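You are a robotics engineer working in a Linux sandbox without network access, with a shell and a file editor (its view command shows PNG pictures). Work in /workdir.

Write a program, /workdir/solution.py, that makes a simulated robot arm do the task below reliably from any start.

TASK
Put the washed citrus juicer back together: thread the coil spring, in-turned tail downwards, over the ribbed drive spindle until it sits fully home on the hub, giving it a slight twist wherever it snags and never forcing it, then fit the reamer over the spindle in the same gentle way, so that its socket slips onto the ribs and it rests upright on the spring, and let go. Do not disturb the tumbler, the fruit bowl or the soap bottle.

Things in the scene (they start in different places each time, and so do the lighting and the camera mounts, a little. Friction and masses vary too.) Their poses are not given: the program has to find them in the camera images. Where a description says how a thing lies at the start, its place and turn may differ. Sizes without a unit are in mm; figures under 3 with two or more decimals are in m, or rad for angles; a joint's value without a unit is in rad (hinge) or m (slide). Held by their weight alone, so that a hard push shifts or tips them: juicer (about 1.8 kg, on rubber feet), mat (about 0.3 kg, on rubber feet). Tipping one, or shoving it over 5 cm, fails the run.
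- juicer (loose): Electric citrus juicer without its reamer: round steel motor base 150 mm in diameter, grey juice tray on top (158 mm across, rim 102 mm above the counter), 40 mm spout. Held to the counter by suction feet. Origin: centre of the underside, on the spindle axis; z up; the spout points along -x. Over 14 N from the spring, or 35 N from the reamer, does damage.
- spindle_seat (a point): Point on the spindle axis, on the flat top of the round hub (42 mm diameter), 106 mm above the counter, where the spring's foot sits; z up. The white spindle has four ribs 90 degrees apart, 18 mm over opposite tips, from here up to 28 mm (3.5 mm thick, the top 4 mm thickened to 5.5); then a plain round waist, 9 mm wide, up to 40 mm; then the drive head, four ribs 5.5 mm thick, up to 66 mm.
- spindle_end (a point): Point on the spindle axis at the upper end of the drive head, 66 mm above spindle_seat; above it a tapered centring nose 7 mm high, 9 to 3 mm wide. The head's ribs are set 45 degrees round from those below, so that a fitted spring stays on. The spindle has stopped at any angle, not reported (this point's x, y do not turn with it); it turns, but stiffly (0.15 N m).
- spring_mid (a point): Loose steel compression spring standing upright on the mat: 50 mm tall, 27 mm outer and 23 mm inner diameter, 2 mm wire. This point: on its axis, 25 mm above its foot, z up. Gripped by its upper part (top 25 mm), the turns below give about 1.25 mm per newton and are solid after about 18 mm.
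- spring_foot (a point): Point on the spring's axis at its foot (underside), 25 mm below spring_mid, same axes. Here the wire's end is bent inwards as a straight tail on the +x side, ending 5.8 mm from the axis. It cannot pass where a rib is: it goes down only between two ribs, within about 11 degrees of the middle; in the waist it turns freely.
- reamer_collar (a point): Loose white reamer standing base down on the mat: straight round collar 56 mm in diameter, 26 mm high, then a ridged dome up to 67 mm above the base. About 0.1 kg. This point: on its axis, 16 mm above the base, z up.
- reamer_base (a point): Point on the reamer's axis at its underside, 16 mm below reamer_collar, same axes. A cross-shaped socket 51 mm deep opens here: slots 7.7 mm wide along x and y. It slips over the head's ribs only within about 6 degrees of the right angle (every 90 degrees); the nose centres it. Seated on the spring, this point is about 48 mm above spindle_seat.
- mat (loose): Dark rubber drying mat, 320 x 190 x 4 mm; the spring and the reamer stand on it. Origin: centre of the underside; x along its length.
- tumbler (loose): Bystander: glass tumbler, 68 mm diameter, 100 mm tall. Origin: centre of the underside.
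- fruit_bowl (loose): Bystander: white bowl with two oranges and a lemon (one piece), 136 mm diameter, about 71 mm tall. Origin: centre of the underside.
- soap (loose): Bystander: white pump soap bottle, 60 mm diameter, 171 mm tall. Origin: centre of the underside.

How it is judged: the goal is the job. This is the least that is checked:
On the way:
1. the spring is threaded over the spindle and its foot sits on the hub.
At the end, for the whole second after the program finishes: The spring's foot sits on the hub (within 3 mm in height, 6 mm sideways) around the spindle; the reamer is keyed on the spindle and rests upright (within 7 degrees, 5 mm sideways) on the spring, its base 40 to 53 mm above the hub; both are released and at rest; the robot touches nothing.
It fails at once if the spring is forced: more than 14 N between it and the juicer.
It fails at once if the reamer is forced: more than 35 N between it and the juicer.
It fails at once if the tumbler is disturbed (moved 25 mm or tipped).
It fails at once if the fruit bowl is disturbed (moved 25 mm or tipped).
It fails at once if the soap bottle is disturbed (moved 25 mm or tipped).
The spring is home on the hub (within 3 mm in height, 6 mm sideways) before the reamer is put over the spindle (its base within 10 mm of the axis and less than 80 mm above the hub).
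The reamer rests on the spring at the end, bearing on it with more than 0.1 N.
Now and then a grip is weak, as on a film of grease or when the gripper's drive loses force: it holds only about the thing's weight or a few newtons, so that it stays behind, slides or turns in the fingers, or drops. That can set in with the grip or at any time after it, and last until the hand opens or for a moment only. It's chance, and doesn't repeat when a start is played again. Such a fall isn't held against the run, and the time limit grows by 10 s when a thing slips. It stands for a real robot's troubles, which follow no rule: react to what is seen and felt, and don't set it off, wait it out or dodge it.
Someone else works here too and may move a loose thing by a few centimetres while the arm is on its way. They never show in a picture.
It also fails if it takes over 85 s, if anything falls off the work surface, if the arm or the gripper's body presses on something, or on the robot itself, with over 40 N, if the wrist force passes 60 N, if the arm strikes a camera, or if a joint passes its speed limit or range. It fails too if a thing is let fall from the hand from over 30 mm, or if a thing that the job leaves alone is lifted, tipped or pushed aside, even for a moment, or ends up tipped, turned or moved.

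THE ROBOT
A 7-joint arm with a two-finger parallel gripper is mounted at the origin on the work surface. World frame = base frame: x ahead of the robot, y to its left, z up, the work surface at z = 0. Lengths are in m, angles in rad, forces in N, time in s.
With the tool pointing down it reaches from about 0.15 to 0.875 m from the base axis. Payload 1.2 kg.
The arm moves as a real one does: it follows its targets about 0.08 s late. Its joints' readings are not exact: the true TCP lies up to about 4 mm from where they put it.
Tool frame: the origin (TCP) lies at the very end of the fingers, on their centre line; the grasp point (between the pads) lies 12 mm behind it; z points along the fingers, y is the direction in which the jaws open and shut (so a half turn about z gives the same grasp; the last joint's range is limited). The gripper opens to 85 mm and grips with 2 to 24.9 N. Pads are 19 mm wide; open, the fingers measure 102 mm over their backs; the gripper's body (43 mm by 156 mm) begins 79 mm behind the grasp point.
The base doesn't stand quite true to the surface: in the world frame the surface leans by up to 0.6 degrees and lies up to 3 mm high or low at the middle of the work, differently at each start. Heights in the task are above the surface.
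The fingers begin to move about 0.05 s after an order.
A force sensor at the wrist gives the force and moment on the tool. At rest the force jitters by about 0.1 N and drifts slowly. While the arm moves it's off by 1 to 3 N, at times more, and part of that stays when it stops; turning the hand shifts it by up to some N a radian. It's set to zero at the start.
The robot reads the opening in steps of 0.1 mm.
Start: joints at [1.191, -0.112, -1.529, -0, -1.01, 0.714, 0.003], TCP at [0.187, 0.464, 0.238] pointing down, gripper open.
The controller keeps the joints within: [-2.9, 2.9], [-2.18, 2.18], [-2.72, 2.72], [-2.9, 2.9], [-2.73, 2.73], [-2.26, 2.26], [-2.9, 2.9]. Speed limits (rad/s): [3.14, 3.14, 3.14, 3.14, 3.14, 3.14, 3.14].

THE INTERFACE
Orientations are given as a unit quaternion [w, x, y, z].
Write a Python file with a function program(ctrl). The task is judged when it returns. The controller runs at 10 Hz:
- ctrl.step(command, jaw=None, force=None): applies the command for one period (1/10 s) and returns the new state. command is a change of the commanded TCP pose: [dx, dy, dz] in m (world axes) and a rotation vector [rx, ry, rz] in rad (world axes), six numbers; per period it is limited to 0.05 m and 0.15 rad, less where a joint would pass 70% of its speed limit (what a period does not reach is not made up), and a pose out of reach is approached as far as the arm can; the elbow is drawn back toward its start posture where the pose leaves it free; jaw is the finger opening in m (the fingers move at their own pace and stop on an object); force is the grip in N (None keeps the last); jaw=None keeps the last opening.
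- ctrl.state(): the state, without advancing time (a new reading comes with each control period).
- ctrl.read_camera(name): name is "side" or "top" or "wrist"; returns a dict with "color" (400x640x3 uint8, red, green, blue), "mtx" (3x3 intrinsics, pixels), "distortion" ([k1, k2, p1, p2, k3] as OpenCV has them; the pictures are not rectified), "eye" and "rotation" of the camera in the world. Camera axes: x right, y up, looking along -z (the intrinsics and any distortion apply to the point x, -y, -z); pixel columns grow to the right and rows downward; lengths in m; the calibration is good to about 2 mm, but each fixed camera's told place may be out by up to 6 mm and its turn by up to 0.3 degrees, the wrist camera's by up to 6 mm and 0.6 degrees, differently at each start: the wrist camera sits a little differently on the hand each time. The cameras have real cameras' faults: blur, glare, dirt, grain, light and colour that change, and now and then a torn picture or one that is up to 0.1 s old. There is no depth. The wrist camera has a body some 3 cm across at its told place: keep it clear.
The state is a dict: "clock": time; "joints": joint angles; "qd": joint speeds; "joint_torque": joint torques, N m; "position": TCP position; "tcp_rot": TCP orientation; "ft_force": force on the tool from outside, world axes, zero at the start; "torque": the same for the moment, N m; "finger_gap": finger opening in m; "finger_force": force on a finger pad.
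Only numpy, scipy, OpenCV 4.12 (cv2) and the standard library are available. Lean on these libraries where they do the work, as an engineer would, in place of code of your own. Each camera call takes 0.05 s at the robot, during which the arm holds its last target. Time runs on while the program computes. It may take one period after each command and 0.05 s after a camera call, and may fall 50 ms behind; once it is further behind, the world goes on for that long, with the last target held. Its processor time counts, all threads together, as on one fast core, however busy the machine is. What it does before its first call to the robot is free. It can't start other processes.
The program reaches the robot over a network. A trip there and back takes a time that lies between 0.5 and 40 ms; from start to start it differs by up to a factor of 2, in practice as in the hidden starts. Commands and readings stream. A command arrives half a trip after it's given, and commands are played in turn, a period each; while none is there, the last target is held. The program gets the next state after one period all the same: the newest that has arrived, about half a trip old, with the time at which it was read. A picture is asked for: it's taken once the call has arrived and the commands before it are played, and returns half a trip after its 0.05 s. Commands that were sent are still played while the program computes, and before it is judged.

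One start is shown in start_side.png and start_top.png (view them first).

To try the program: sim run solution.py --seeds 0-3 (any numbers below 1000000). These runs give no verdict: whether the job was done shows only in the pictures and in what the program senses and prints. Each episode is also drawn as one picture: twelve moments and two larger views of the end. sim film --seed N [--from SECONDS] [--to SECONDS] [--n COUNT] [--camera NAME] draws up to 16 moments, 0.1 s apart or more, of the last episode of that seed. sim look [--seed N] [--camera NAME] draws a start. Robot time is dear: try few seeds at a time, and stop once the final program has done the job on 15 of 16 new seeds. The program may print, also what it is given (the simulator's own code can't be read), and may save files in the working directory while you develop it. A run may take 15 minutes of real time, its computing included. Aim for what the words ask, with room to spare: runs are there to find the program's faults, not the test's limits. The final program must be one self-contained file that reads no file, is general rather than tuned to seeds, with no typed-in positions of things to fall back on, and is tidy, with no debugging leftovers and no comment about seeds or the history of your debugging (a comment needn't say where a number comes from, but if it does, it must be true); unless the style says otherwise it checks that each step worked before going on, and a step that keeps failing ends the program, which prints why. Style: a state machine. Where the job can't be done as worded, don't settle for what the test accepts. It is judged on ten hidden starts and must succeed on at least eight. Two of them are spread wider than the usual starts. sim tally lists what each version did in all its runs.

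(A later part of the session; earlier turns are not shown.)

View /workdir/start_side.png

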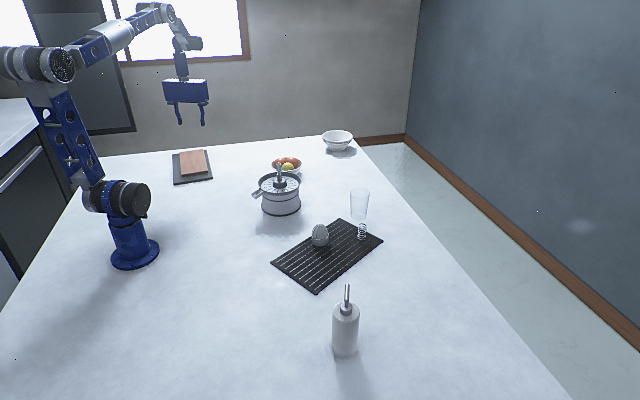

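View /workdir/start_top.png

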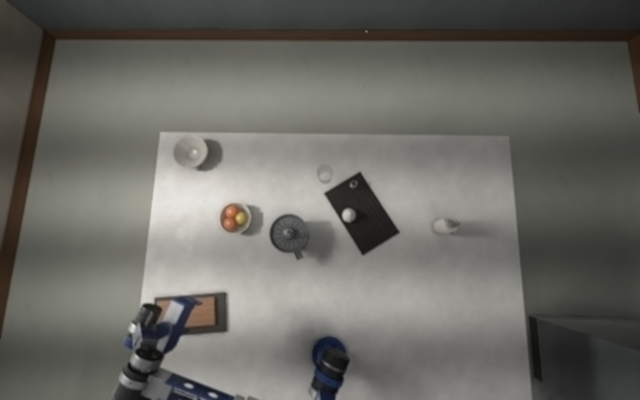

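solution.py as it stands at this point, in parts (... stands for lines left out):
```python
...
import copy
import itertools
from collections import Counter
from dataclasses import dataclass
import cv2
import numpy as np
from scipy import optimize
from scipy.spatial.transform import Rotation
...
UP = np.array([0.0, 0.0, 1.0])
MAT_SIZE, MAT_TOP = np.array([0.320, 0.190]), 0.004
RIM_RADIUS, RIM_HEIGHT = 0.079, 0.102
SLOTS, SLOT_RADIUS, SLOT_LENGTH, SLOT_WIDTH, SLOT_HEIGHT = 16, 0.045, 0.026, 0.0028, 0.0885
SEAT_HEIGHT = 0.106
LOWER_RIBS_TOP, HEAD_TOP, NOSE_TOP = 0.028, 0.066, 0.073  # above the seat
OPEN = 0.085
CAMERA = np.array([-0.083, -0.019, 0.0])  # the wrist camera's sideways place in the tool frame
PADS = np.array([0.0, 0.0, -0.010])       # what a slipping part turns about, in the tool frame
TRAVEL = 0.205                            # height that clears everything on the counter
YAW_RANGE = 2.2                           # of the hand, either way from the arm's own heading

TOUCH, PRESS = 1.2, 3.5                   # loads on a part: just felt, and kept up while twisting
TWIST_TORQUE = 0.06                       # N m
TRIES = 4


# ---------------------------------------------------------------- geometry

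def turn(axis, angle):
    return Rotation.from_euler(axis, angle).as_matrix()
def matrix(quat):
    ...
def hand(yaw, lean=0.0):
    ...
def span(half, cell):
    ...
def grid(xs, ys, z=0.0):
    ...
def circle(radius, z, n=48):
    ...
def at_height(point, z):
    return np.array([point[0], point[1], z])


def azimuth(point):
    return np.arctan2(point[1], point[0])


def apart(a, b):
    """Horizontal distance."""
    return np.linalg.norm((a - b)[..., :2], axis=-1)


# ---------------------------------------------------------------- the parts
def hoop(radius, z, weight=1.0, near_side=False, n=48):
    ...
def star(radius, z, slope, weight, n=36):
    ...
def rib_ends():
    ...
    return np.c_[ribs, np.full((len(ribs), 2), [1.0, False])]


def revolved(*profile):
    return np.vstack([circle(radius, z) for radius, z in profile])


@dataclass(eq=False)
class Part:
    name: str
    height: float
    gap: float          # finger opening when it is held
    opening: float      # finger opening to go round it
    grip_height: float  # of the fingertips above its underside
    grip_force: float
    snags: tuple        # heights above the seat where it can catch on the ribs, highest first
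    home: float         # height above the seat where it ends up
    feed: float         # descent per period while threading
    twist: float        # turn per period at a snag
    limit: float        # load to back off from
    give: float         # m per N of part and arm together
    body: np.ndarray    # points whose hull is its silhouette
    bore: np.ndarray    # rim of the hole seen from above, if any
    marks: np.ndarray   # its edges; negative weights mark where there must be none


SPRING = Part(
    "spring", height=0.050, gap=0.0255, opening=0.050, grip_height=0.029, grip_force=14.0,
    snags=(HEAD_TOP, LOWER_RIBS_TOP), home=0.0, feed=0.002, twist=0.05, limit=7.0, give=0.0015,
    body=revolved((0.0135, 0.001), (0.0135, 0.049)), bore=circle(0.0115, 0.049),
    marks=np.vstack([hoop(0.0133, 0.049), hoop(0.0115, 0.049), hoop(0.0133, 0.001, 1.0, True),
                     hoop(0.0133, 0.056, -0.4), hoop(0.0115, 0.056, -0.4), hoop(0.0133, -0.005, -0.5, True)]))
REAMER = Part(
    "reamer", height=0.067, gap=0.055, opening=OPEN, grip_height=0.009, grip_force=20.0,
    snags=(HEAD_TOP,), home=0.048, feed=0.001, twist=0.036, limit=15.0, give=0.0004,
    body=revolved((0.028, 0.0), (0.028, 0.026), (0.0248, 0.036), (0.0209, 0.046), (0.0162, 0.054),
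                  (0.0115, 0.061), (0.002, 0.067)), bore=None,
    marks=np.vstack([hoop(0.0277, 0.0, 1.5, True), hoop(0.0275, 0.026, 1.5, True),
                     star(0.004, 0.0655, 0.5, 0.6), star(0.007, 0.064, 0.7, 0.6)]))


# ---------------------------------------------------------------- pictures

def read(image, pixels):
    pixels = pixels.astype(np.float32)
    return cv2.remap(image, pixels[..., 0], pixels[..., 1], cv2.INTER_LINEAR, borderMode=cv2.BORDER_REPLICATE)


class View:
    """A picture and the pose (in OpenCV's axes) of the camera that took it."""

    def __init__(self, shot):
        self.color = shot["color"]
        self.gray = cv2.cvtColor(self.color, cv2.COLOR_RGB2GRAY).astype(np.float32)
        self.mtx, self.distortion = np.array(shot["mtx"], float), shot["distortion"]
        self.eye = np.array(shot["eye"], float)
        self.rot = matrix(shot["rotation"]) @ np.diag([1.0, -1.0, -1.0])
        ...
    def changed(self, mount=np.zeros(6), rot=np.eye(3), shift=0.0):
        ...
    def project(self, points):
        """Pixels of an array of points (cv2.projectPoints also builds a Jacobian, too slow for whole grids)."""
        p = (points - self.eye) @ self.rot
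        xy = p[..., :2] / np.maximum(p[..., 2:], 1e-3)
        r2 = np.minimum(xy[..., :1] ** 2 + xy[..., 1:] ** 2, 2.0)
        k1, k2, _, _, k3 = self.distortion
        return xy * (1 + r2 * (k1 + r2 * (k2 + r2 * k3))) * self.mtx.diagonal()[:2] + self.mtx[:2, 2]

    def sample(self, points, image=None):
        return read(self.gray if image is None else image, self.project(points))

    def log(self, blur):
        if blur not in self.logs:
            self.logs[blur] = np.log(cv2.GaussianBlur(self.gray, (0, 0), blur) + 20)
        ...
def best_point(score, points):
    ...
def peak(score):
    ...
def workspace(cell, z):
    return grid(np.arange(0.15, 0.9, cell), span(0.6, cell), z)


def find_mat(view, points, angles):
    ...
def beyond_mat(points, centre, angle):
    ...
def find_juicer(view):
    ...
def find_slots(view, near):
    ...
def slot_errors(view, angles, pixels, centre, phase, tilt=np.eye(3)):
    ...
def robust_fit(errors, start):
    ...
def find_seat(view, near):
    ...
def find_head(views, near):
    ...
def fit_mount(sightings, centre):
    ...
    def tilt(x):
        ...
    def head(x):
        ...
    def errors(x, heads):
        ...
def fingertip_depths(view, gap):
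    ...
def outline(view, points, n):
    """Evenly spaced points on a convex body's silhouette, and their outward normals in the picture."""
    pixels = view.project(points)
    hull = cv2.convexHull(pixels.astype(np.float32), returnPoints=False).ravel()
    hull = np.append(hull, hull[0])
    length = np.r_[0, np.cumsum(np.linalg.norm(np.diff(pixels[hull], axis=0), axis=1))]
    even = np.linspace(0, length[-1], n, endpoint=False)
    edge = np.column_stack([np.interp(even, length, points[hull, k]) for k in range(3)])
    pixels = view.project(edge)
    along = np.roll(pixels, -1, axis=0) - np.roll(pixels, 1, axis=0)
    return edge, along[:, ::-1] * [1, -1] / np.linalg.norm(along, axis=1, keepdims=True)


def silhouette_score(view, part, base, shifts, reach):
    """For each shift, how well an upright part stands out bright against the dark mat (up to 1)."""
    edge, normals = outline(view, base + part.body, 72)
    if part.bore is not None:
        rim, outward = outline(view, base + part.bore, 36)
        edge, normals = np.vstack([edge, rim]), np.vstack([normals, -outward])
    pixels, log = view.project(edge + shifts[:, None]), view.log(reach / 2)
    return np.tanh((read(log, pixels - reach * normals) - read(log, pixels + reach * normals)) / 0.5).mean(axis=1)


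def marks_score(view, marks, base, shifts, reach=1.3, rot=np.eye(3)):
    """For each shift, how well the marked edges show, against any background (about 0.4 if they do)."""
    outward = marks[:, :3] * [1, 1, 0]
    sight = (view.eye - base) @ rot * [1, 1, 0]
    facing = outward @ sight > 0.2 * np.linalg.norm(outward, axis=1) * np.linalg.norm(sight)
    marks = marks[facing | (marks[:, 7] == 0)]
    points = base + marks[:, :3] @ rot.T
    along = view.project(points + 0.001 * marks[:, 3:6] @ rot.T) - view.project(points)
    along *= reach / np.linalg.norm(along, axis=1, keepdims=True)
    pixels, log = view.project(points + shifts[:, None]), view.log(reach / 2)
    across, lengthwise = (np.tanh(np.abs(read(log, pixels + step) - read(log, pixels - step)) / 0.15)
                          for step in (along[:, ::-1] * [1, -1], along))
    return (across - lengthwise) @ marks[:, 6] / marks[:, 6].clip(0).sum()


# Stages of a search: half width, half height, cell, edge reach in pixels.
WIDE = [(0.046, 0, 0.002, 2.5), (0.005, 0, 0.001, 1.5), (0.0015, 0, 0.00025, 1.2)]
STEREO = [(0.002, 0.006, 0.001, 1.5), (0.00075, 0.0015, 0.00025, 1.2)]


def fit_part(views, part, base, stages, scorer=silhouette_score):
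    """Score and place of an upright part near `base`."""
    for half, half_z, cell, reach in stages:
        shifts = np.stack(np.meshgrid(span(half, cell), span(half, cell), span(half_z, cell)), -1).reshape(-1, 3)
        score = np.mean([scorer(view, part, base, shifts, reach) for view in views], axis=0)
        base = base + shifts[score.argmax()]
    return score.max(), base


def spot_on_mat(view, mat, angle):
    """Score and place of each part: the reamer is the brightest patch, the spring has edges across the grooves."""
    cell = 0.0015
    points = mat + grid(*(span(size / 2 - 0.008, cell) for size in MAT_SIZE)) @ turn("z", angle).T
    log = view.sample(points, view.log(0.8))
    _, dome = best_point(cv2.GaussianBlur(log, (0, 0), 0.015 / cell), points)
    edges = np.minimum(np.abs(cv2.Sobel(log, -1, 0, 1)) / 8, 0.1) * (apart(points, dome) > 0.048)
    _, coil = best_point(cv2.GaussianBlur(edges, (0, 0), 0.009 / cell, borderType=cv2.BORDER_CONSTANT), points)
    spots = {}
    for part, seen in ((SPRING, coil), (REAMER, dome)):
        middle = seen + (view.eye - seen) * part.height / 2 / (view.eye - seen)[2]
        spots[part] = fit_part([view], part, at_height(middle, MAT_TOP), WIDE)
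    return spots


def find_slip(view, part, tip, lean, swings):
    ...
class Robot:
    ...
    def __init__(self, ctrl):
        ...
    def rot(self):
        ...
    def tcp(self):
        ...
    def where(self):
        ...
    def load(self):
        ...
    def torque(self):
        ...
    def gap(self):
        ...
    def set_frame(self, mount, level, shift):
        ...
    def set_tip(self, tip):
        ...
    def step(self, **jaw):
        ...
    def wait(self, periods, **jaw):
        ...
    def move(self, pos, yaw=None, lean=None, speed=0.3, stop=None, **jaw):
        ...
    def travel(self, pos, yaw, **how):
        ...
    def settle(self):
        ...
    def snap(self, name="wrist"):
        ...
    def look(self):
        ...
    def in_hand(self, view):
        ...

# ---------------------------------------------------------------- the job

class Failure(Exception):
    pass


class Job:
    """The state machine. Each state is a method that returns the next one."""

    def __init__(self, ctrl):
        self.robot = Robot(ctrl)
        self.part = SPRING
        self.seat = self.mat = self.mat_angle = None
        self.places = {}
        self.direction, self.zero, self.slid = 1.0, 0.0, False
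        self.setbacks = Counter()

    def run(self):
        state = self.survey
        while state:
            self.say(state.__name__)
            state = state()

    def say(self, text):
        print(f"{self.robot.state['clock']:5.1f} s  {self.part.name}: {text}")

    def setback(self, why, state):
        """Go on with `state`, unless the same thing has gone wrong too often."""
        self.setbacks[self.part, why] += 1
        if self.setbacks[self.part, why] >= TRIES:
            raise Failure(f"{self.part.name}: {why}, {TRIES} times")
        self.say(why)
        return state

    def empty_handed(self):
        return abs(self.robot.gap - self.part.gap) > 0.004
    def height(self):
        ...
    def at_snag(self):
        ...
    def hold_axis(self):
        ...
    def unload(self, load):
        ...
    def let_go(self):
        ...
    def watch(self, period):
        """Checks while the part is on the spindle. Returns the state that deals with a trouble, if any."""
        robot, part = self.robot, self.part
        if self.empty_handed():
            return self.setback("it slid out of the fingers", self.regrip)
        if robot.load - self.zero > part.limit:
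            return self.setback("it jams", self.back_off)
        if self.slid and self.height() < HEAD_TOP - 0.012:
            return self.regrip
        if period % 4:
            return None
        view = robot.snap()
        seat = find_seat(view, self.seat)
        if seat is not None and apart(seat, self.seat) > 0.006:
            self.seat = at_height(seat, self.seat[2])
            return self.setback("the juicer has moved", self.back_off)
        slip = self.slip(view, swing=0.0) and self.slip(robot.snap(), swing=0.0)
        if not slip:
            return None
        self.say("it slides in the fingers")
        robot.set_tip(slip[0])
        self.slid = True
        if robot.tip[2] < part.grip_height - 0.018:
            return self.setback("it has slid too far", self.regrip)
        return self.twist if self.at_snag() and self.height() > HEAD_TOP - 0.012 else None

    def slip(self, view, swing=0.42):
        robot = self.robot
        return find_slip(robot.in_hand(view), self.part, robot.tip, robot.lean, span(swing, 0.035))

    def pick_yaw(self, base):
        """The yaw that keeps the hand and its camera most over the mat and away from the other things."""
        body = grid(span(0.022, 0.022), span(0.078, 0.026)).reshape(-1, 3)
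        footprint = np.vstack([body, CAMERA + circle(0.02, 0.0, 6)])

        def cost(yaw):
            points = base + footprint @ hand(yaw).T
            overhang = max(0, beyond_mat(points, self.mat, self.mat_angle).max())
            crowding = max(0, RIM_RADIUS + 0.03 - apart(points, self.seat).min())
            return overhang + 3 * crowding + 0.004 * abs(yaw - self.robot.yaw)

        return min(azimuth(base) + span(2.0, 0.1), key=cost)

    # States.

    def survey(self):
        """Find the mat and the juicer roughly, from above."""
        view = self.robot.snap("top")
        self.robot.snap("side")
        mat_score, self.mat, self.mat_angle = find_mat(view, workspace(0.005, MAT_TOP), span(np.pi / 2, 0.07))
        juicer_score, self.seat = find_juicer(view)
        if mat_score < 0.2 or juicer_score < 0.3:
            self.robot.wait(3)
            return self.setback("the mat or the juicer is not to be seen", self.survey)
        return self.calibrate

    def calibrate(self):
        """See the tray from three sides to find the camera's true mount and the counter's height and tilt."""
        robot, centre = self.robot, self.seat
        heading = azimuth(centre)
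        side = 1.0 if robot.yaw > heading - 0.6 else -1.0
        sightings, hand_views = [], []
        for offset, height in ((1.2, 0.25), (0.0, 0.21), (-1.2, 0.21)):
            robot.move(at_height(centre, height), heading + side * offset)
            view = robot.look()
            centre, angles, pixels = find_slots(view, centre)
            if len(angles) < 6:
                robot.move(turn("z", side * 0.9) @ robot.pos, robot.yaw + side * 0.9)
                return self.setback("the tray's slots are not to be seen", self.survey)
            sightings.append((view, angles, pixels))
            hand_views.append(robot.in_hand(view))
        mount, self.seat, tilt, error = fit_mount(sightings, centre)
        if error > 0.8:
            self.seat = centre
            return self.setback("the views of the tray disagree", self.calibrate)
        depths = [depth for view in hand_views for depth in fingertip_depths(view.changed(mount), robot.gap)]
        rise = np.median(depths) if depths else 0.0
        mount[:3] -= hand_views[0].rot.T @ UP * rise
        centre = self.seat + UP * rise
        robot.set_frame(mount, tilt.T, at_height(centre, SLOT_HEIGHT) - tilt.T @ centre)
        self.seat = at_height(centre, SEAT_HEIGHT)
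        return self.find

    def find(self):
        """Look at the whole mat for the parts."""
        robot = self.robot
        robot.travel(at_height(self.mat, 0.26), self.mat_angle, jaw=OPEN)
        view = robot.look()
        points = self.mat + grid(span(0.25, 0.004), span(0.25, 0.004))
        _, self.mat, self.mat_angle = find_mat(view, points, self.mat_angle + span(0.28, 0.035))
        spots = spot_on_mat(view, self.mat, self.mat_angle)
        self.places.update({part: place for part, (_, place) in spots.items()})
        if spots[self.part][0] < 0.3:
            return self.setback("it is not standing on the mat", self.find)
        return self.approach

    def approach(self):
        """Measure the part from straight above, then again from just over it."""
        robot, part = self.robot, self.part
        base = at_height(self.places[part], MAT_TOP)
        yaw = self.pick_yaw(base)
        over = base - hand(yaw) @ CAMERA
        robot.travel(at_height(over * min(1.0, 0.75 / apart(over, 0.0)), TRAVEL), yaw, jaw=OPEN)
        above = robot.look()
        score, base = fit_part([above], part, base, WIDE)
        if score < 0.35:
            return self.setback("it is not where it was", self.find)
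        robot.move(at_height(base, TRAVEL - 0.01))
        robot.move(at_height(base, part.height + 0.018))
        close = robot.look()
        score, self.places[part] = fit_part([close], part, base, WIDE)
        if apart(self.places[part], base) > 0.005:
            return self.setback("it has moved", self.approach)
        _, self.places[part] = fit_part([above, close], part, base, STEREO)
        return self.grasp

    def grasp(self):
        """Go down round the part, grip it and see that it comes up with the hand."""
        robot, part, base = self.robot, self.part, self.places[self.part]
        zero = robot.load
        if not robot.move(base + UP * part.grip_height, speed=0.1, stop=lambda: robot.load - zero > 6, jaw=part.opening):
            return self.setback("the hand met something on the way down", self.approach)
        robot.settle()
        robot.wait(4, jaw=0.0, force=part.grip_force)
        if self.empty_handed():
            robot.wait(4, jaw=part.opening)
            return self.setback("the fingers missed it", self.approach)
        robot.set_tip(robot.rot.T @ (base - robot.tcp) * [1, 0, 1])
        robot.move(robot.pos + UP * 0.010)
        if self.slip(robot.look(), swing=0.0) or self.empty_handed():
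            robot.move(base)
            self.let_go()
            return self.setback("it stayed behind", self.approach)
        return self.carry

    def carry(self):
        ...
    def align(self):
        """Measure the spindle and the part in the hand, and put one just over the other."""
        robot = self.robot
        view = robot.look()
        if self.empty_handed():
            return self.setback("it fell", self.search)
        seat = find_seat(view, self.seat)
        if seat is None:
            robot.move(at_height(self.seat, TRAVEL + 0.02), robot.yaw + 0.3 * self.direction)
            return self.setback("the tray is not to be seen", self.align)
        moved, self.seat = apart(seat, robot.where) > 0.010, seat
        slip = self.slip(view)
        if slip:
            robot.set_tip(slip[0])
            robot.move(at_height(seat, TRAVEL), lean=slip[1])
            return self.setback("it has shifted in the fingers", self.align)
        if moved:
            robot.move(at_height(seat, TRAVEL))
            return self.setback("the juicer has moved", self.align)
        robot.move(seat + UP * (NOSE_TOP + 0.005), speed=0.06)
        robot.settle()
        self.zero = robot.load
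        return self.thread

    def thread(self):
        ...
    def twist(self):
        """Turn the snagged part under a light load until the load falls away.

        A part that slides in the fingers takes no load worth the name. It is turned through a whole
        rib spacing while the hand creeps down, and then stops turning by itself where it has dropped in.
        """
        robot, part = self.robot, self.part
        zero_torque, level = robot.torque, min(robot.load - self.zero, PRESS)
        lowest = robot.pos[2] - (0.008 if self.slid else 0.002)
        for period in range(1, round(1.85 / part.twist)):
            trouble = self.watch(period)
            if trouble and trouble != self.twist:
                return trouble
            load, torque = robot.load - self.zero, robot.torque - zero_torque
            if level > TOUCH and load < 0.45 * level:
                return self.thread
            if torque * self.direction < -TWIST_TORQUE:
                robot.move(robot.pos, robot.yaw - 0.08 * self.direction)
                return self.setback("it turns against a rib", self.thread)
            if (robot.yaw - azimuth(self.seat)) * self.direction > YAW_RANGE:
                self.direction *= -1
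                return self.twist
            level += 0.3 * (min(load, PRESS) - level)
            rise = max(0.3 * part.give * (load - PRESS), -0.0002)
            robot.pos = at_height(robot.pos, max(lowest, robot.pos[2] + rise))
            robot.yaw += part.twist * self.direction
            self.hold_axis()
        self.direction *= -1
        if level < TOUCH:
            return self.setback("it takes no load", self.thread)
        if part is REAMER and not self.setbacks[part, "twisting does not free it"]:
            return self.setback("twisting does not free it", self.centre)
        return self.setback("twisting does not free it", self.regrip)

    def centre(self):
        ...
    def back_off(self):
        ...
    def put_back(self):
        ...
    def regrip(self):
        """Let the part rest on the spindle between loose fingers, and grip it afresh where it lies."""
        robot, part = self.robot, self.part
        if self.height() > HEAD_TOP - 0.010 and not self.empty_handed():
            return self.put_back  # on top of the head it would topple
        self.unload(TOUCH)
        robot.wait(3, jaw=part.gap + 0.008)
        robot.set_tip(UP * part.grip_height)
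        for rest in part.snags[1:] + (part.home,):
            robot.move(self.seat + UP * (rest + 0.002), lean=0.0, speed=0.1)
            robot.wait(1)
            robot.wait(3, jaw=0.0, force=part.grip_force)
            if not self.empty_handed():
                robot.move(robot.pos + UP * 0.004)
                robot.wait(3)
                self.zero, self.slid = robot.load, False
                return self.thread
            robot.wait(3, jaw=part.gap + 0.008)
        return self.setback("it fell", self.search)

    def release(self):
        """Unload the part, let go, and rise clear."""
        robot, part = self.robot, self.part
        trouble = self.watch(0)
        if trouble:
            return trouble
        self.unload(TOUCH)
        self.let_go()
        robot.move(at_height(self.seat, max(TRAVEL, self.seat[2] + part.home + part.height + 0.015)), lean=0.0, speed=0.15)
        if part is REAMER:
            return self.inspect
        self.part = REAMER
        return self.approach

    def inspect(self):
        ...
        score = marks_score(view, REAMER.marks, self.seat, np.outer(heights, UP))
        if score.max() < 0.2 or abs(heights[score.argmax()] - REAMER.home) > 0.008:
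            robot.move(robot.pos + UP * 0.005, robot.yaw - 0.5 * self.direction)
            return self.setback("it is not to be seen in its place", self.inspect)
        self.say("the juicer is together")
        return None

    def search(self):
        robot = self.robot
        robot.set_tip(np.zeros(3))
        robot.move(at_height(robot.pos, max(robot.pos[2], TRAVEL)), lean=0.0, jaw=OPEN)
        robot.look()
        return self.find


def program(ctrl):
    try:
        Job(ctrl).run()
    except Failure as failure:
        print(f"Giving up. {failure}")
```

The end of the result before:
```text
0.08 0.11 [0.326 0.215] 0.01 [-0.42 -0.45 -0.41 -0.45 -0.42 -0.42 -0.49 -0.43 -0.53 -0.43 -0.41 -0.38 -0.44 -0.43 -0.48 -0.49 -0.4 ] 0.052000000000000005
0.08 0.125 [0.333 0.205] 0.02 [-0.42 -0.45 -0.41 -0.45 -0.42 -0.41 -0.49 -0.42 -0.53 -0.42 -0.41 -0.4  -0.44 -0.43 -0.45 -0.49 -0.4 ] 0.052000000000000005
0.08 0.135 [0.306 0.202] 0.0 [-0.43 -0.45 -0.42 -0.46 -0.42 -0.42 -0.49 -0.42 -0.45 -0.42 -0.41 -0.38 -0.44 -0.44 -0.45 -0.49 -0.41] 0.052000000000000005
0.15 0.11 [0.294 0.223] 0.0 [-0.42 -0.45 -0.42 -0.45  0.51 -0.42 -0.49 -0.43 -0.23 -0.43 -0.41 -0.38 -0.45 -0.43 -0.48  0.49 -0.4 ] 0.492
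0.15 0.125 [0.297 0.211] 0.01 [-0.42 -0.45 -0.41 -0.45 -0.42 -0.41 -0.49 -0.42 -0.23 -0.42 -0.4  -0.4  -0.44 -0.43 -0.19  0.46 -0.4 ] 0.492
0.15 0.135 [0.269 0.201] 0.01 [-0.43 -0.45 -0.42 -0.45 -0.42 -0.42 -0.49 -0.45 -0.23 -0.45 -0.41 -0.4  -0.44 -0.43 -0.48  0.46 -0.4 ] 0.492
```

```bash
cd /workdir; python3 - <<'E'
s=open('solution.py').read()
def rep(a,b):
    global s
    assert s.count(a)==1,(s.count(a),a)
    s=s.replace(a,b)
def between(a,b,new):
    global s
    i=s.index(a); j=s.index(b,i); s=s[:i]+new+s[j:]
between("@dataclass(eq=False)","# ---------------------------------------------------------------- pictures",'''@dataclass(eq=False)
class Shape:
    """An upright, round thing as the cameras see it."""
    body: np.ndarray         # points whose hull is its silhouette
    contrast: float          # step in log brightness that counts as a clear edge
    bore: np.ndarray = None  # rim of a hole that shows from above


@dataclass(eq=False)
class Part:
    name: str
    shape: Shape
    marks: np.ndarray   # its edges as seen in the hand; negative weights mark where there must be none
    height: float
    gap: float          # finger opening when it is held
    opening: float      # finger opening to go round it
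    grip_height: float  # of the fingertips above its underside
    grip_force: float
    snags: tuple        # heights above the seat where it can catch on the ribs, highest first
    home: float         # height above the seat where it ends up
    feed: float         # descent per period where it may touch
    twist: float        # turn per period at a snag
    limit: float        # load to back off from
    give: float         # m per N, of part and arm together


SPRING = Part(
    "spring", Shape(revolved((0.0135, 0.001), (0.0135, 0.049)), 0.3, bore=circle(0.0115, 0.049)),
    marks=np.vstack([hoop(0.0133, 0.049), hoop(0.0115, 0.049), hoop(0.0133, 0.001, 1.0, True),
                     hoop(0.0133, 0.056, -0.4), hoop(0.0115, 0.056, -0.4), hoop(0.0133, -0.005, -0.5, True)]),
    height=0.050, gap=0.0255, opening=0.050, grip_height=0.029, grip_force=14.0,
    snags=(HEAD_TOP, LOWER_RIBS_TOP), home=0.0, feed=0.002, twist=0.05, limit=7.0, give=0.0015)
REAMER = Part(
    "reamer", Shape(revolved((0.028, 0.0), (0.028, 0.026), (0.0248, 0.036), (0.0209, 0.046), (0.0162, 0.054),
                             (0.0115, 0.061), (0.002, 0.067)), 0.3),
    marks=np.vstack([hoop(0.0277, 0.0, 1.5, True), hoop(0.0275, 0.026, 1.5, True),
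                     star(0.004, 0.0655, 0.5, 0.6), star(0.007, 0.064, 0.7, 0.6)]),
    height=0.067, gap=0.055, opening=OPEN, grip_height=0.009, grip_force=20.0,
    snags=(HEAD_TOP,), home=0.048, feed=0.001, twist=0.036, limit=15.0, give=0.0004)
TUMBLER = Shape(revolved((0.030, 0.0), (0.034, 0.100)), 0.08)
SOAP = Shape(revolved((0.030, 0.0), (0.030, 0.120)), 0.08)


''')
between("def silhouette_score(","def marks_score(",'''def edge_steps(view, points, directions, shifts, reach, contrast):
    """Brightness steps (-1 to 1) across and along edges, for each shift of the edges' points."""
    pixels, log = view.project(points + shifts[:, None]), view.log(reach / 2)
    return [np.tanh((read(log, pixels + step) - read(log, pixels - step)) / contrast)
            for step in (reach * directions[:, ::-1] * [1, -1], reach * directions)]


def silhouette_score(view, shape, base, shifts, reach):
    """For each shift, how well the outline shows (up to 1). Each short stretch may be light or dark."""
    edges = [outline(view, base + shape.body, 72)]
    if shape.bore is not None:
        edges.append(outline(view, base + shape.bore, 36))
    across, along = edge_steps(view, *map(np.vstack, zip(*edges)), shifts, reach, shape.contrast)
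    return np.abs(across.reshape(len(shifts), -1, 6).mean(axis=2)).mean(axis=1) - np.abs(along).mean(axis=1)


''')
rep("and their outward normals in the picture","and its direction at each in the picture")
rep("    return edge, along[:, ::-1] * [1, -1] / np.linalg.norm(along, axis=1, keepdims=True)","    return edge, unit(np.roll(pixels, -1, axis=0) - np.roll(pixels, 1, axis=0))")
rep("    along = np.roll(pixels, -1, axis=0) - np.roll(pixels, 1, axis=0)\n","")
rep("def apart(",'''def unit(vectors):
    return vectors / np.linalg.norm(vectors, axis=-1, keepdims=True)


def apart(''')
between("    outward = marks[:, :3]","# Stages of a search",'''    facing = unit(marks[:, :2]) @ unit(((view.eye - base) @ rot)[:2]) > 0.2
    marks = marks[facing | (marks[:, 7] == 0)]
    points, weights = base + marks[:, :3] @ rot.T, marks[:, 6]
    directions = unit(view.project(points + 0.001 * marks[:, 3:6] @ rot.T) - view.project(points))
    across, along = edge_steps(view, points, directions, shifts, reach, 0.15)
    return (np.abs(across) - np.abs(along)) @ weights / weights.clip(0).sum()


''')
between("# Stages of a search","def spot_on_mat",'''# Stages of a search: half width, half height, cell, and the edges' reach in pixels.
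WIDE = [(0.046, 0, 0.002, 2.0), (0.005, 0, 0.001, 1.5), (0.0015, 0, 0.00025, 1.2)]
STEREO = [(0.002, 0.008, 0.001, 1.5), (0.00075, 0.0015, 0.00025, 1.2)]
TILE, TILE_PITCH = [(0.048, 0, 0.004, 1.8), (0.004, 0, 0.002, 1.3)], 0.1


def fit_shape(views, shape, base, stages):
    """Score and place of an upright shape near `base`."""
    for half, half_z, cell, reach in stages:
        shifts = np.stack(np.meshgrid(span(half, cell), span(half, cell), span(half_z, cell)), -1).reshape(-1, 3)
        score = np.mean([silhouette_score(view, shape, base, shifts, reach) for view in views], axis=0)
        base = base + shifts[score.argmax()]
    return score.max(), base


def scan(views, shape, tiles, allowed=lambda place: True):
    """Score and place of an upright shape anywhere on a grid of tiles."""
    found = [fit_shape(views, shape, tile, TILE) for tile in tiles.reshape(-1, 3)]
    return max(found, key=lambda f: f[0] * allowed(f[1]))


''')
rep("fit_part([view], part, at_height(middle, MAT_TOP), WIDE)","fit_shape([view], part.shape, at_height(middle, MAT_TOP), WIDE)")
rep('''        middle = seen + (view.eye - seen) * part.height / 2 / (view.eye - seen)[2]
''','''        middle = view.in_front(seen, MAT_TOP + part.height / 2)
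''')
rep('''    def sample(self''','''    def in_front(self, point, z):
        """Where the line of sight to `point` passes the height z."""
        return self.eye + (point - self.eye) * (z - self.eye[2]) / (point[2] - self.eye[2])

    def sample(self''')
rep("grid(np.arange(0.15, 0.9, cell), span(0.6, cell), z)","grid(np.arange(0.2, 0.91, cell), span(0.6, cell), z)")
between("class Job:","    def say(",'''class Job:
    """The state machine. Each state is a method that returns the next one."""

    def __init__(self, ctrl):
        self.robot = Robot(ctrl)
        self.part = SPRING
        self.seat = self.mat = self.mat_angle = None
        self.places = {}      # where each part stands before it is picked
        self.bystanders = []  # places of those tall enough to be in the hand's way
        self.direction = 1.0  # of twisting
        self.zero = 0.0       # the force reading with the held part hanging free
        self.slid = False     # whether the part has slid in this grip
        self.setbacks, self.visits = Counter(), Counter()

    def run(self):
        state = self.survey
        while state:
            self.say(state.__name__)
            self.visits[self.part, state] += 1
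            if self.visits[self.part, state] > VISITS:
                raise Failure(f"{self.part.name}: no headway, '{state.__name__}' keeps coming round")
            state = state()

''')
rep("TRIES = 4\n","TRIES, VISITS = 4, 15                     # per part: of one setback, and of one state\n")
between("        view = robot.snap()\n        seat = find_seat(view, self.seat)\n        if seat is not None and apart","        slip = self.slip(view, swing=0.0) and",'''        view = robot.snap()
        if self.juicer_moved(view) is not None and (seat := self.juicer_moved(robot.snap())) is not None:
            self.seat = seat
            return self.setback("the juicer has moved", self.back_off)
''')
rep('''    def slip(self, view, swing=0.42):
''','''    def juicer_moved(self, view):
        """The seat's new place if the view shows it elsewhere, else None."""
        seat = find_seat(view, self.seat)
        return seat if seat is not None and apart(seat, self.seat) > 0.006 else None

    def slip(self, view, swing=0.42):
''')
rep('''            crowding = max(0, RIM_RADIUS + 0.03 - apart(points, self.seat).min())
''','''            crowding = sum(max(0, room - apart(points, place).min()) for place, room in others)
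''')
rep('''
        def cost(yaw):''','''        others = [(self.seat, RIM_RADIUS + 0.03)] + [(place, 0.08) for place in self.bystanders]

        def cost(yaw):''')
between("    def survey(self):","    def calibrate(self):",'''    def survey(self):
        """Find the mat, the juicer and the tall bystanders roughly, with the fixed cameras."""
        top, side = self.robot.snap("top"), self.robot.snap("side")
        mat_score, self.mat, self.mat_angle = find_mat(top, workspace(0.005, MAT_TOP), span(np.pi / 2, 0.07))
        juicer_score, self.seat = find_juicer(top)
        if mat_score < 0.2 or juicer_score < 0.3:
            self.robot.wait(3)
            return self.setback("the mat or the juicer is not to be seen", self.survey)
        tiles = workspace(TILE_PITCH, 0.0)
        _, tumbler = scan([top, side], TUMBLER, tiles)
        _, soap = scan([top, side], SOAP, tiles, lambda place: apart(place, tumbler) > 0.07)
        self.bystanders = [tumbler, soap]
        return self.calibrate

''')
rep('''        if spots[self.part][0] < 0.3:
            return self.setback("it is not standing on the mat", self.find)''','''        if spots[self.part][0] < SEEN:
            return self.setback("it is not standing on the mat", self.search)''')
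rep('''        self.places.update({part: place for part, (_, place) in spots.items()})
''','''        self.places = {part: place for part, (_, place) in spots.items()}
''')
rep("TWIST_TORQUE = 0.06                       # N m\n","TWIST_TORQUE = 0.06                       # N m, to back off from\nSEEN = 0.28                               # least silhouette score of a part that is there\n")
rep('''fit_part([above], part, base, WIDE)
        if score < 0.35:''','''fit_shape([above], part.shape, base, WIDE)
        if score < SEEN:''')
rep('''        score, self.places[part] = fit_part([close], part, base, WIDE)
''','''        _, self.places[part] = fit_shape([close], part.shape, base, WIDE)
''')
rep("fit_part([above, close], part, base, STEREO)","fit_shape([above, close], part.shape, base, STEREO)")
rep('''        robot.settle()
        robot.wait(4, jaw=0.0, force=part.grip_force)
''','''        score, seen = fit_shape([robot.look()], part.shape, base, WIDE[:2])
        if score > SEEN and apart(seen, base) > 0.008:
            self.places[part] = seen
            return self.setback("it has moved", self.approach)
        robot.wait(4, jaw=0.0, force=part.grip_force)
''')
rep('''            if level > TOUCH and load < 0.45 * level:
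                return self.thread
''','''            if load < 0.45 * level if level > TOUCH else not self.slid:
                return self.thread
''')
rep('''        self.unload(TOUCH)
        robot.wait(3, jaw=part.gap + 0.008)
        robot.set_tip(UP * part.grip_height)
        for rest in part.snags[1:] + (part.home,):
''','''        rests = [top for top in part.snags[1:] if top < self.height() + 0.012] + [part.home]
        self.unload(TOUCH)
        robot.wait(3, jaw=part.gap + 0.008)
        robot.set_tip(UP * part.grip_height)
        for rest in rests:
''')
between("    def search(self):","def program(",'''    def search(self):
        """Look round for a fallen part that stands on the counter or the mat."""
        robot, part = self.robot, self.part
        robot.set_tip(np.zeros(3))
        self.slid = False
        here = at_height(robot.pos, MAT_TOP)
        side = 1.0 if robot.yaw < azimuth(here) else -1.0
        robot.move(at_height(here, 0.26), lean=0.0, jaw=OPEN)
        view = robot.look()

        def in_the_open(place):
            return min(apart(view.in_front(place, z), self.seat) for z in (0.0, RIM_HEIGHT)) > RIM_RADIUS

        score, place = scan([view], part.shape, here + grid(span(0.2, TILE_PITCH), span(0.2, TILE_PITCH)), in_the_open)
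        if score < SEEN:
            robot.move(robot.pos, robot.yaw + 1.5 * side)
            return self.setback("it is not standing anywhere in sight", self.search)
        self.places[part] = place
        return self.approach


''')
open('solution.py','w').write(s)
E
sed -n '425,$p' solution.py; awk 'length>120' solution.py
```

```text
    edges = np.minimum(np.abs(cv2.Sobel(log, -1, 0, 1)) / 8, 0.1) * (apart(points, dome) > 0.048)
    _, coil = best_point(cv2.GaussianBlur(edges, (0, 0), 0.009 / cell, borderType=cv2.BORDER_CONSTANT), points)
    spots = {}
    for part, seen in ((SPRING, coil), (REAMER, dome)):
        middle = view.in_front(seen, MAT_TOP + part.height / 2)
        spots[part] = fit_shape([view], part.shape, at_height(middle, MAT_TOP), WIDE)
    return spots


def find_slip(view, part, tip, lean, swings):
    """The part's new (tip, lean) if a view in the tool frame shows that it has slid or turned, else None."""
    slides = span(0.024, 0.0005)
    bases = [PADS + turn("y", swing) @ (tip - PADS) for swing in swings]
    score = np.array([marks_score(view, part.marks, base, np.outer(slides, UP), rot=turn("y", lean + swing) @ hand(0.0))
                      for base, swing in zip(bases, swings)])
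    unmoved = score[np.abs(swings) < 0.08][:, np.abs(slides) < 0.003].max()
    i, j = np.unravel_index(score.argmax(), score.shape)
    if score[i, j] < max(unmoved + 0.08, 0.24):
        return None
    return bases[i] + UP * slides[j], lean + swings[i]


# ---------------------------------------------------------------- the robot

class Robot:
    """Steers `tip`, a point fixed in the tool frame, to the target `pos`, `yaw` in the work frame."""

    def __init__(self, ctrl):
        self.ctrl, self.state = ctrl, ctrl.state()
        self.mount, self.level, self.shift = np.zeros(6), np.eye(3), np.zeros(3)
        self.tip, self.lean = np.zeros(3), 0.0
        self.sent_pos, self.sent_rot = self.tcp, self.rot
        self.misses, self.bias = [], np.zeros(6)
        self.pos, self.yaw = self.tcp, azimuth(-self.rot[:, 0])
        told = self.snap().changed(rot=self.rot.T, shift=-self.rot.T @ self.tcp)
        self.camera = told.eye, told.rot

    @property
    def rot(self):
        return self.level @ matrix(self.state["tcp_rot"])

    @property
    def tcp(self):
        return self.level @ self.state["position"] + self.shift

    @property
    def where(self):
        return self.tcp + self.rot @ self.tip

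    @property
    def load(self):
        return self.state["ft_force"][2]

    @property
    def torque(self):
        return self.state["torque"][2]

    @property
    def gap(self):
        return self.state["finger_gap"]

    def set_frame(self, mount, level, shift):
        self.pos = level @ self.level.T @ (self.pos - self.shift) + shift
        self.mount, self.level, self.shift = mount, level, shift

    def set_tip(self, tip):
        """Steer another point from now on, without moving."""
        self.pos = self.pos + hand(self.yaw, self.lean) @ (tip - self.tip)
        self.tip = tip

    def step(self, **jaw):
        rot = hand(self.yaw, self.lean)
        pos = self.level.T @ (self.pos - rot @ self.tip - self.shift) - self.bias[:3]
        rot = self.level.T @ rot @ Rotation.from_rotvec(-self.bias[3:]).as_matrix()
        command = np.r_[pos - self.sent_pos, Rotation.from_matrix(rot @ self.sent_rot.T).as_rotvec()]
        self.state = self.ctrl.step(command, **jaw)
        self.sent_pos, self.sent_rot = pos, rot

    def wait(self, periods, **jaw):
        for _ in range(periods):
            self.step(**jaw)

    def move(self, pos, yaw=None, lean=None, speed=0.3, stop=None, **jaw):
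        """Move smoothly in a straight line. Returns False if `stop()` cut the move short."""
        start = np.r_[self.pos, self.yaw, self.lean]
        change = np.r_[pos, self.yaw if yaw is None else yaw, self.lean if lean is None else lean] - start
        distance, angle = np.linalg.norm(change[:3]), np.hypot(change[3], 2 * change[4])
        periods = int(np.ceil(10 * max(1.5 * distance / speed, 1.5 * angle / 1.35, np.sqrt(6 * distance), 0.1)))
        for u in np.arange(1, periods + 1) / periods:
            now = start + change * u * u * (3 - 2 * u)
            self.pos, self.yaw, self.lean = now[:3], now[3], now[4]
            self.step(**jaw)
            if stop and stop():
                return False
        return True

    def travel(self, pos, yaw, **how):
        """Rise clear of everything, then move."""
        if self.pos[2] < TRAVEL - 0.005 and not self.move(at_height(self.pos, TRAVEL), **how):
            return False
        return self.move(pos, yaw, **how)

    def settle(self):
        """Come to rest in free space, and learn by how much the summed commands differ from the readings."""
        self.wait(2)
        for _ in range(5):
            before = self.tcp
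            self.step()
            if np.linalg.norm(self.tcp - before) < 0.0004:
                break
        twist = Rotation.from_matrix(self.sent_rot.T @ matrix(self.state["tcp_rot"])).as_rotvec()
        self.misses.append(np.r_[self.state["position"] - self.sent_pos, twist])
        self.bias = np.median(self.misses[-7:], axis=0)

    def snap(self, name="wrist"):
        mount = self.mount if name == "wrist" else np.zeros(6)
        return View(self.ctrl.read_camera(name)).changed(mount, self.level, self.shift)

    def look(self):
        self.settle()
        return self.snap()

    def in_hand(self, view):
        """A wrist view in the tool frame."""
        view = copy.copy(view)
        view.eye, view.rot = self.camera
        return view.changed(self.mount)


# ---------------------------------------------------------------- the job

class Failure(Exception):
    pass


class Job:
    """The state machine. Each state is a method that returns the next one."""

    def __init__(self, ctrl):
        self.robot = Robot(ctrl)
        self.part = SPRING
        self.seat = self.mat = self.mat_angle = None
        self.places = {}      # where each part stands before it is picked
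        self.bystanders = []  # places of those tall enough to be in the hand's way
        self.direction = 1.0  # of twisting
        self.zero = 0.0       # the force reading with the held part hanging free
        self.slid = False     # whether the part has slid in this grip
        self.setbacks, self.visits = Counter(), Counter()

    def run(self):
        state = self.survey
        while state:
            self.say(state.__name__)
            self.visits[self.part, state] += 1
            if self.visits[self.part, state] > VISITS:
                raise Failure(f"{self.part.name}: no headway, '{state.__name__}' keeps coming round")
            state = state()

    def say(self, text):
        print(f"{self.robot.state['clock']:5.1f} s  {self.part.name}: {text}")

    def setback(self, why, state):
        """Go on with `state`, unless the same thing has gone wrong too often."""
        self.setbacks[self.part, why] += 1
        if self.setbacks[self.part, why] >= TRIES:
            raise Failure(f"{self.part.name}: {why}, {TRIES} times")
        self.say(why)
        return state

    def empty_handed(self):
        return abs(self.robot.gap - self.part.gap) > 0.004

    def height(self):
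        """Of the held part above the seat."""
        return self.robot.where[2] - self.seat[2]

    def at_snag(self):
        return any(-0.008 < self.height() - top < 0.007 for top in self.part.snags)

    def hold_axis(self):
        """One period, working against the side forces that push the soft arm off the spindle's axis."""
        robot = self.robot
        lead = robot.pos - self.seat + 0.35 * (self.seat - robot.where)
        robot.pos = at_height(self.seat + np.clip(lead, -0.002, 0.002), robot.pos[2])
        robot.step()

    def unload(self, load):
        """Rise a little, until no more than about `load` is left."""
        robot = self.robot
        for _ in range(5):
            if robot.load - self.zero < load + 1.0:
                break
            robot.pos = robot.pos + UP * 0.0012
            self.hold_axis()

    def let_go(self):
        self.robot.wait(4, jaw=self.part.opening)
        self.robot.set_tip(np.zeros(3))
        self.slid = False

    def watch(self, period):
        """Checks while the part is on the spindle. Returns the state that deals with a trouble, if any."""
        robot, part = self.robot, self.part
        if self.empty_handed():
            return self.setback("it slid out of the fingers", self.regrip)
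        if robot.load - self.zero > part.limit:
            return self.setback("it jams", self.back_off)
        if self.slid and self.height() < HEAD_TOP - 0.012:
            return self.regrip
        if period % 4:
            return None
        view = robot.snap()
        if self.juicer_moved(view) is not None and (seat := self.juicer_moved(robot.snap())) is not None:
            self.seat = seat
            return self.setback("the juicer has moved", self.back_off)
        slip = self.slip(view, swing=0.0) and self.slip(robot.snap(), swing=0.0)
        if not slip:
            return None
        self.say("it slides in the fingers")
        robot.set_tip(slip[0])
        self.slid = True
        if robot.tip[2] < part.grip_height - 0.018:
            return self.setback("it has slid too far", self.regrip)
        return self.twist if self.at_snag() and self.height() > HEAD_TOP - 0.012 else None

    def juicer_moved(self, view):
        """The seat's new place if the view shows it elsewhere, else None."""
        seat = find_seat(view, self.seat)
        return seat if seat is not None and apart(seat, self.seat) > 0.006 else None

    def slip(self, view, swing=0.42):
        robot = self.robot
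        return find_slip(robot.in_hand(view), self.part, robot.tip, robot.lean, span(swing, 0.035))

    def pick_yaw(self, base):
        """The yaw that keeps the hand and its camera most over the mat and away from the other things."""
        body = grid(span(0.022, 0.022), span(0.078, 0.026)).reshape(-1, 3)
        footprint = np.vstack([body, CAMERA + circle(0.02, 0.0, 6)])
        others = [(self.seat, RIM_RADIUS + 0.03)] + [(place, 0.08) for place in self.bystanders]

        def cost(yaw):
            points = base + footprint @ hand(yaw).T
            overhang = max(0, beyond_mat(points, self.mat, self.mat_angle).max())
            crowding = sum(max(0, room - apart(points, place).min()) for place, room in others)
            return overhang + 3 * crowding + 0.004 * abs(yaw - self.robot.yaw)

        return min(azimuth(base) + span(2.0, 0.1), key=cost)

    # States.

    def survey(self):
        """Find the mat, the juicer and the tall bystanders roughly, with the fixed cameras."""
        top, side = self.robot.snap("top"), self.robot.snap("side")
        mat_score, self.mat, self.mat_angle = find_mat(top, workspace(0.005, MAT_TOP), span(np.pi / 2, 0.07))
        juicer_score, self.seat = find_juicer(top)
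        if mat_score < 0.2 or juicer_score < 0.3:
            self.robot.wait(3)
            return self.setback("the mat or the juicer is not to be seen", self.survey)
        tiles = workspace(TILE_PITCH, 0.0)
        _, tumbler = scan([top, side], TUMBLER, tiles)
        _, soap = scan([top, side], SOAP, tiles, lambda place: apart(place, tumbler) > 0.07)
        self.bystanders = [tumbler, soap]
        return self.calibrate

    def calibrate(self):
        """See the tray from three sides to find the camera's true mount and the counter's height and tilt."""
        robot, centre = self.robot, self.seat
        heading = azimuth(centre)
        side = 1.0 if robot.yaw > heading - 0.6 else -1.0
        sightings, hand_views = [], []
        for offset, height in ((1.2, 0.25), (0.0, 0.21), (-1.2, 0.21)):
            robot.move(at_height(centre, height), heading + side * offset)
            view = robot.look()
            centre, angles, pixels = find_slots(view, centre)
            if len(angles) < 6:
                robot.move(turn("z", side * 0.9) @ robot.pos, robot.yaw + side * 0.9)
                return self.setback("the tray's slots are not to be seen", self.survey)
            sightings.append((view, angles, pixels))
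            hand_views.append(robot.in_hand(view))
        mount, self.seat, tilt, error = fit_mount(sightings, centre)
        if error > 0.8:
            self.seat = centre
            return self.setback("the views of the tray disagree", self.calibrate)
        depths = [depth for view in hand_views for depth in fingertip_depths(view.changed(mount), robot.gap)]
        rise = np.median(depths) if depths else 0.0
        mount[:3] -= hand_views[0].rot.T @ UP * rise
        centre = self.seat + UP * rise
        robot.set_frame(mount, tilt.T, at_height(centre, SLOT_HEIGHT) - tilt.T @ centre)
        self.seat = at_height(centre, SEAT_HEIGHT)
        return self.find

    def find(self):
        """Look at the whole mat for the parts."""
        robot = self.robot
        robot.travel(at_height(self.mat, 0.26), self.mat_angle, jaw=OPEN)
        view = robot.look()
        points = self.mat + grid(span(0.25, 0.004), span(0.25, 0.004))
        _, self.mat, self.mat_angle = find_mat(view, points, self.mat_angle + span(0.28, 0.035))
        spots = spot_on_mat(view, self.mat, self.mat_angle)
        self.places = {part: place for part, (_, place) in spots.items()}
        if spots[self.part][0] < SEEN:
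            return self.setback("it is not standing on the mat", self.search)
        return self.approach

    def approach(self):
        """Measure the part from straight above, then again from just over it."""
        robot, part = self.robot, self.part
        base = at_height(self.places[part], MAT_TOP)
        yaw = self.pick_yaw(base)
        over = base - hand(yaw) @ CAMERA
        robot.travel(at_height(over * min(1.0, 0.75 / apart(over, 0.0)), TRAVEL), yaw, jaw=OPEN)
        above = robot.look()
        score, base = fit_shape([above], part.shape, base, WIDE)
        if score < SEEN:
            return self.setback("it is not where it was", self.find)
        robot.move(at_height(base, TRAVEL - 0.01))
        robot.move(at_height(base, part.height + 0.018))
        close = robot.look()
        _, self.places[part] = fit_shape([close], part.shape, base, WIDE)
        if apart(self.places[part], base) > 0.005:
            return self.setback("it has moved", self.approach)
        _, self.places[part] = fit_shape([above, close], part.shape, base, STEREO)
        return self.grasp

    def grasp(self):
        """Go down round the part, grip it and see that it comes up with the hand."""
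        robot, part, base = self.robot, self.part, self.places[self.part]
        zero = robot.load
        if not robot.move(base + UP * part.grip_height, speed=0.1, stop=lambda: robot.load - zero > 6, jaw=part.opening):
            return self.setback("the hand met something on the way down", self.approach)
        score, seen = fit_shape([robot.look()], part.shape, base, WIDE[:2])
        if score > SEEN and apart(seen, base) > 0.008:
            self.places[part] = seen
            return self.setback("it has moved", self.approach)
        robot.wait(4, jaw=0.0, force=part.grip_force)
        if self.empty_handed():
            robot.wait(4, jaw=part.opening)
            return self.setback("the fingers missed it", self.approach)
        robot.set_tip(robot.rot.T @ (base - robot.tcp) * [1, 0, 1])
        robot.move(robot.pos + UP * 0.010)
        if self.slip(robot.look(), swing=0.0) or self.empty_handed():
            robot.move(base)
            self.let_go()
            return self.setback("it stayed behind", self.approach)
        return self.carry

    def carry(self):
        """Bring the part over the spindle, with room left for twisting."""
        robot, heading = self.robot, azimuth(self.seat)
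        self.direction = 1.0 if robot.yaw < heading else -1.0
        if not robot.travel(at_height(self.seat, TRAVEL), heading - 1.2 * self.direction, stop=self.empty_handed):
            return self.setback("it fell", self.search)
        return self.align

    def align(self):
        """Measure the spindle and the part in the hand, and put one just over the other."""
        robot = self.robot
        view = robot.look()
        if self.empty_handed():
            return self.setback("it fell", self.search)
        seat = find_seat(view, self.seat)
        if seat is None:
            robot.move(at_height(self.seat, TRAVEL + 0.02), robot.yaw + 0.3 * self.direction)
            return self.setback("the tray is not to be seen", self.align)
        moved, self.seat = apart(seat, robot.where) > 0.010, seat
        slip = self.slip(view)
        if slip:
            robot.set_tip(slip[0])
            robot.move(at_height(seat, TRAVEL), lean=slip[1])
            return self.setback("it has shifted in the fingers", self.align)
        if moved:
            robot.move(at_height(seat, TRAVEL))
            return self.setback("the juicer has moved", self.align)
        robot.move(seat + UP * (NOSE_TOP + 0.005), speed=0.06)
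        robot.settle()
        self.zero = robot.load
        return self.thread

    def thread(self):
        """Lower the part until it snags or is home."""
        robot, part = self.robot, self.part
        load = 0.0
        for period in itertools.count(1):
            trouble = self.watch(period)
            if trouble:
                return trouble
            last_load, load, height = load, robot.load - self.zero, self.height()
            touching = load > 2 * TOUCH or min(load, last_load) > TOUCH
            if touching and height < part.home + 0.006:
                return self.release
            if touching and self.at_snag():
                return self.twist
            if load > PRESS + TOUCH:
                return self.setback("it jams", self.back_off)
            if height < part.home - 0.009:
                return self.setback("it does not come to rest", self.regrip)
            clear = not self.at_snag() and height > part.home + 0.007
            if clear:
                self.zero += 0.15 * np.clip(load, -TOUCH, TOUCH)
            robot.pos = robot.pos - UP * (0.002 if clear else part.feed)
            self.hold_axis()

    def twist(self):
        """Turn the snagged part under a light load until the load falls away.

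        A part that slides in the fingers takes no load worth the name. It is turned through a whole
        rib spacing while the hand creeps down, and then stops turning by itself where it has dropped in.
        """
        robot, part = self.robot, self.part
        zero_torque, level = robot.torque, min(robot.load - self.zero, PRESS)
        lowest = robot.pos[2] - (0.008 if self.slid else 0.002)
        for period in range(1, round(1.85 / part.twist)):
            trouble = self.watch(period)
            if trouble and trouble != self.twist:
                return trouble
            load, torque = robot.load - self.zero, robot.torque - zero_torque
            if load < 0.45 * level if level > TOUCH else not self.slid:
                return self.thread
            if torque * self.direction < -TWIST_TORQUE:
                robot.move(robot.pos, robot.yaw - 0.08 * self.direction)
                return self.setback("it turns against a rib", self.thread)
            if (robot.yaw - azimuth(self.seat)) * self.direction > YAW_RANGE:
                self.direction *= -1
                return self.twist
            level += 0.3 * (min(load, PRESS) - level)
            rise = max(0.3 * part.give * (load - PRESS), -0.0002)
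            robot.pos = at_height(robot.pos, max(lowest, robot.pos[2] + rise))
            robot.yaw += part.twist * self.direction
            self.hold_axis()
        self.direction *= -1
        if level < TOUCH:
            return self.setback("it takes no load", self.thread)
        if part is REAMER and not self.setbacks[part, "twisting does not free it"]:
            return self.setback("twisting does not free it", self.centre)
        return self.setback("twisting does not free it", self.regrip)

    def centre(self):
        """Circle the reamer round the spindle's nose: the middle of its play is the true axis."""
        robot = self.robot
        self.unload(0.0)
        middle, path = at_height(self.seat, robot.pos[2]), []
        for offset in np.vstack([circle(0.0045, 0.0, 16)] * 2)[:20]:
            robot.pos = middle + offset
            robot.step()
            path.append(robot.where)
        self.seat = at_height(np.mean(path[-16:], axis=0), self.seat[2])
        robot.move(at_height(self.seat, robot.pos[2]), speed=0.02)
        return self.thread

    def back_off(self):
        """Take the load off, and leave the spindle altogether if the part is not caught on it yet."""
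        robot = self.robot
        if self.height() > HEAD_TOP - 0.020:
            robot.move(at_height(robot.pos, TRAVEL - 0.01), speed=0.1)
            robot.move(at_height(self.seat, TRAVEL - 0.01), azimuth(self.seat) - 1.2 * self.direction)
            return self.align
        robot.move(at_height(self.seat, robot.where[2] + 0.004))
        robot.wait(3)
        seat = find_seat(robot.snap(), self.seat)
        if seat is not None:
            self.seat = seat
            robot.move(at_height(seat, robot.pos[2]))
            robot.wait(2)
        return self.thread

    def put_back(self):
        """Stand the part on the mat again, to pick it up afresh."""
        robot, base = self.robot, self.places[self.part]
        if not robot.travel(at_height(base, TRAVEL), self.pick_yaw(base), stop=self.empty_handed):
            return self.setback("it fell", self.search)
        robot.move(base + UP * 0.012, speed=0.2)
        robot.settle()
        zero = robot.load
        robot.move(base - UP * 0.006, speed=0.02, stop=lambda: robot.load - zero > 2 * TOUCH)
        self.let_go()
        return self.approach

    def regrip(self):
        """Let the part rest on the spindle between loose fingers, and grip it afresh where it lies."""
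        robot, part = self.robot, self.part
        if self.height() > HEAD_TOP - 0.010 and not self.empty_handed():
            return self.put_back  # on top of the head it would topple
        rests = [top for top in part.snags[1:] if top < self.height() + 0.012] + [part.home]
        self.unload(TOUCH)
        robot.wait(3, jaw=part.gap + 0.008)
        robot.set_tip(UP * part.grip_height)
        for rest in rests:
            robot.move(self.seat + UP * (rest + 0.002), lean=0.0, speed=0.1)
            robot.wait(1)
            robot.wait(3, jaw=0.0, force=part.grip_force)
            if not self.empty_handed():
                robot.move(robot.pos + UP * 0.004)
                robot.wait(3)
                self.zero, self.slid = robot.load, False
                return self.thread
            robot.wait(3, jaw=part.gap + 0.008)
        return self.setback("it fell", self.search)

    def release(self):
        """Unload the part, let go, and rise clear."""
        robot, part = self.robot, self.part
        trouble = self.watch(0)
        if trouble:
            return trouble
        self.unload(TOUCH)
        self.let_go()
        robot.move(at_height(self.seat, max(TRAVEL, self.seat[2] + part.home + part.height + 0.015)), lean=0.0, speed=0.15)
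        if part is REAMER:
            return self.inspect
        self.part = REAMER
        return self.approach

    def inspect(self):
        """See that the reamer has stayed down on the spring."""
        robot = self.robot
        view = robot.look()
        seat = find_seat(view, self.seat)
        self.seat = self.seat if seat is None else seat
        heights = np.arange(0.035, 0.080, 0.0005)
        score = marks_score(view, REAMER.marks, self.seat, np.outer(heights, UP))
        if score.max() < 0.2 or abs(heights[score.argmax()] - REAMER.home) > 0.008:
            robot.move(robot.pos + UP * 0.005, robot.yaw - 0.5 * self.direction)
            return self.setback("it is not to be seen in its place", self.inspect)
        self.say("the juicer is together")
        return None

    def search(self):
        """Look round for a fallen part that stands on the counter or the mat."""
        robot, part = self.robot, self.part
        robot.set_tip(np.zeros(3))
        self.slid = False
        here = at_height(robot.pos, MAT_TOP)
        side = 1.0 if robot.yaw < azimuth(here) else -1.0
        robot.move(at_height(here, 0.26), lean=0.0, jaw=OPEN)
        view = robot.look()

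        def in_the_open(place):
            return min(apart(view.in_front(place, z), self.seat) for z in (0.0, RIM_HEIGHT)) > RIM_RADIUS

        score, place = scan([view], part.shape, here + grid(span(0.2, TILE_PITCH), span(0.2, TILE_PITCH)), in_the_open)
        if score < SEEN:
            robot.move(robot.pos, robot.yaw + 1.5 * side)
            return self.setback("it is not standing anywhere in sight", self.search)
        self.places[part] = place
        return self.approach


def program(ctrl):
    try:
        Job(ctrl).run()
    except Failure as failure:
        print(f"Giving up. {failure}")
        if not robot.move(base + UP * part.grip_height, speed=0.1, stop=lambda: robot.load - zero > 6, jaw=part.opening):
        robot.move(at_height(self.seat, max(TRAVEL, self.seat[2] + part.home + part.height + 0.015)), lean=0.0, speed=0.15)
```

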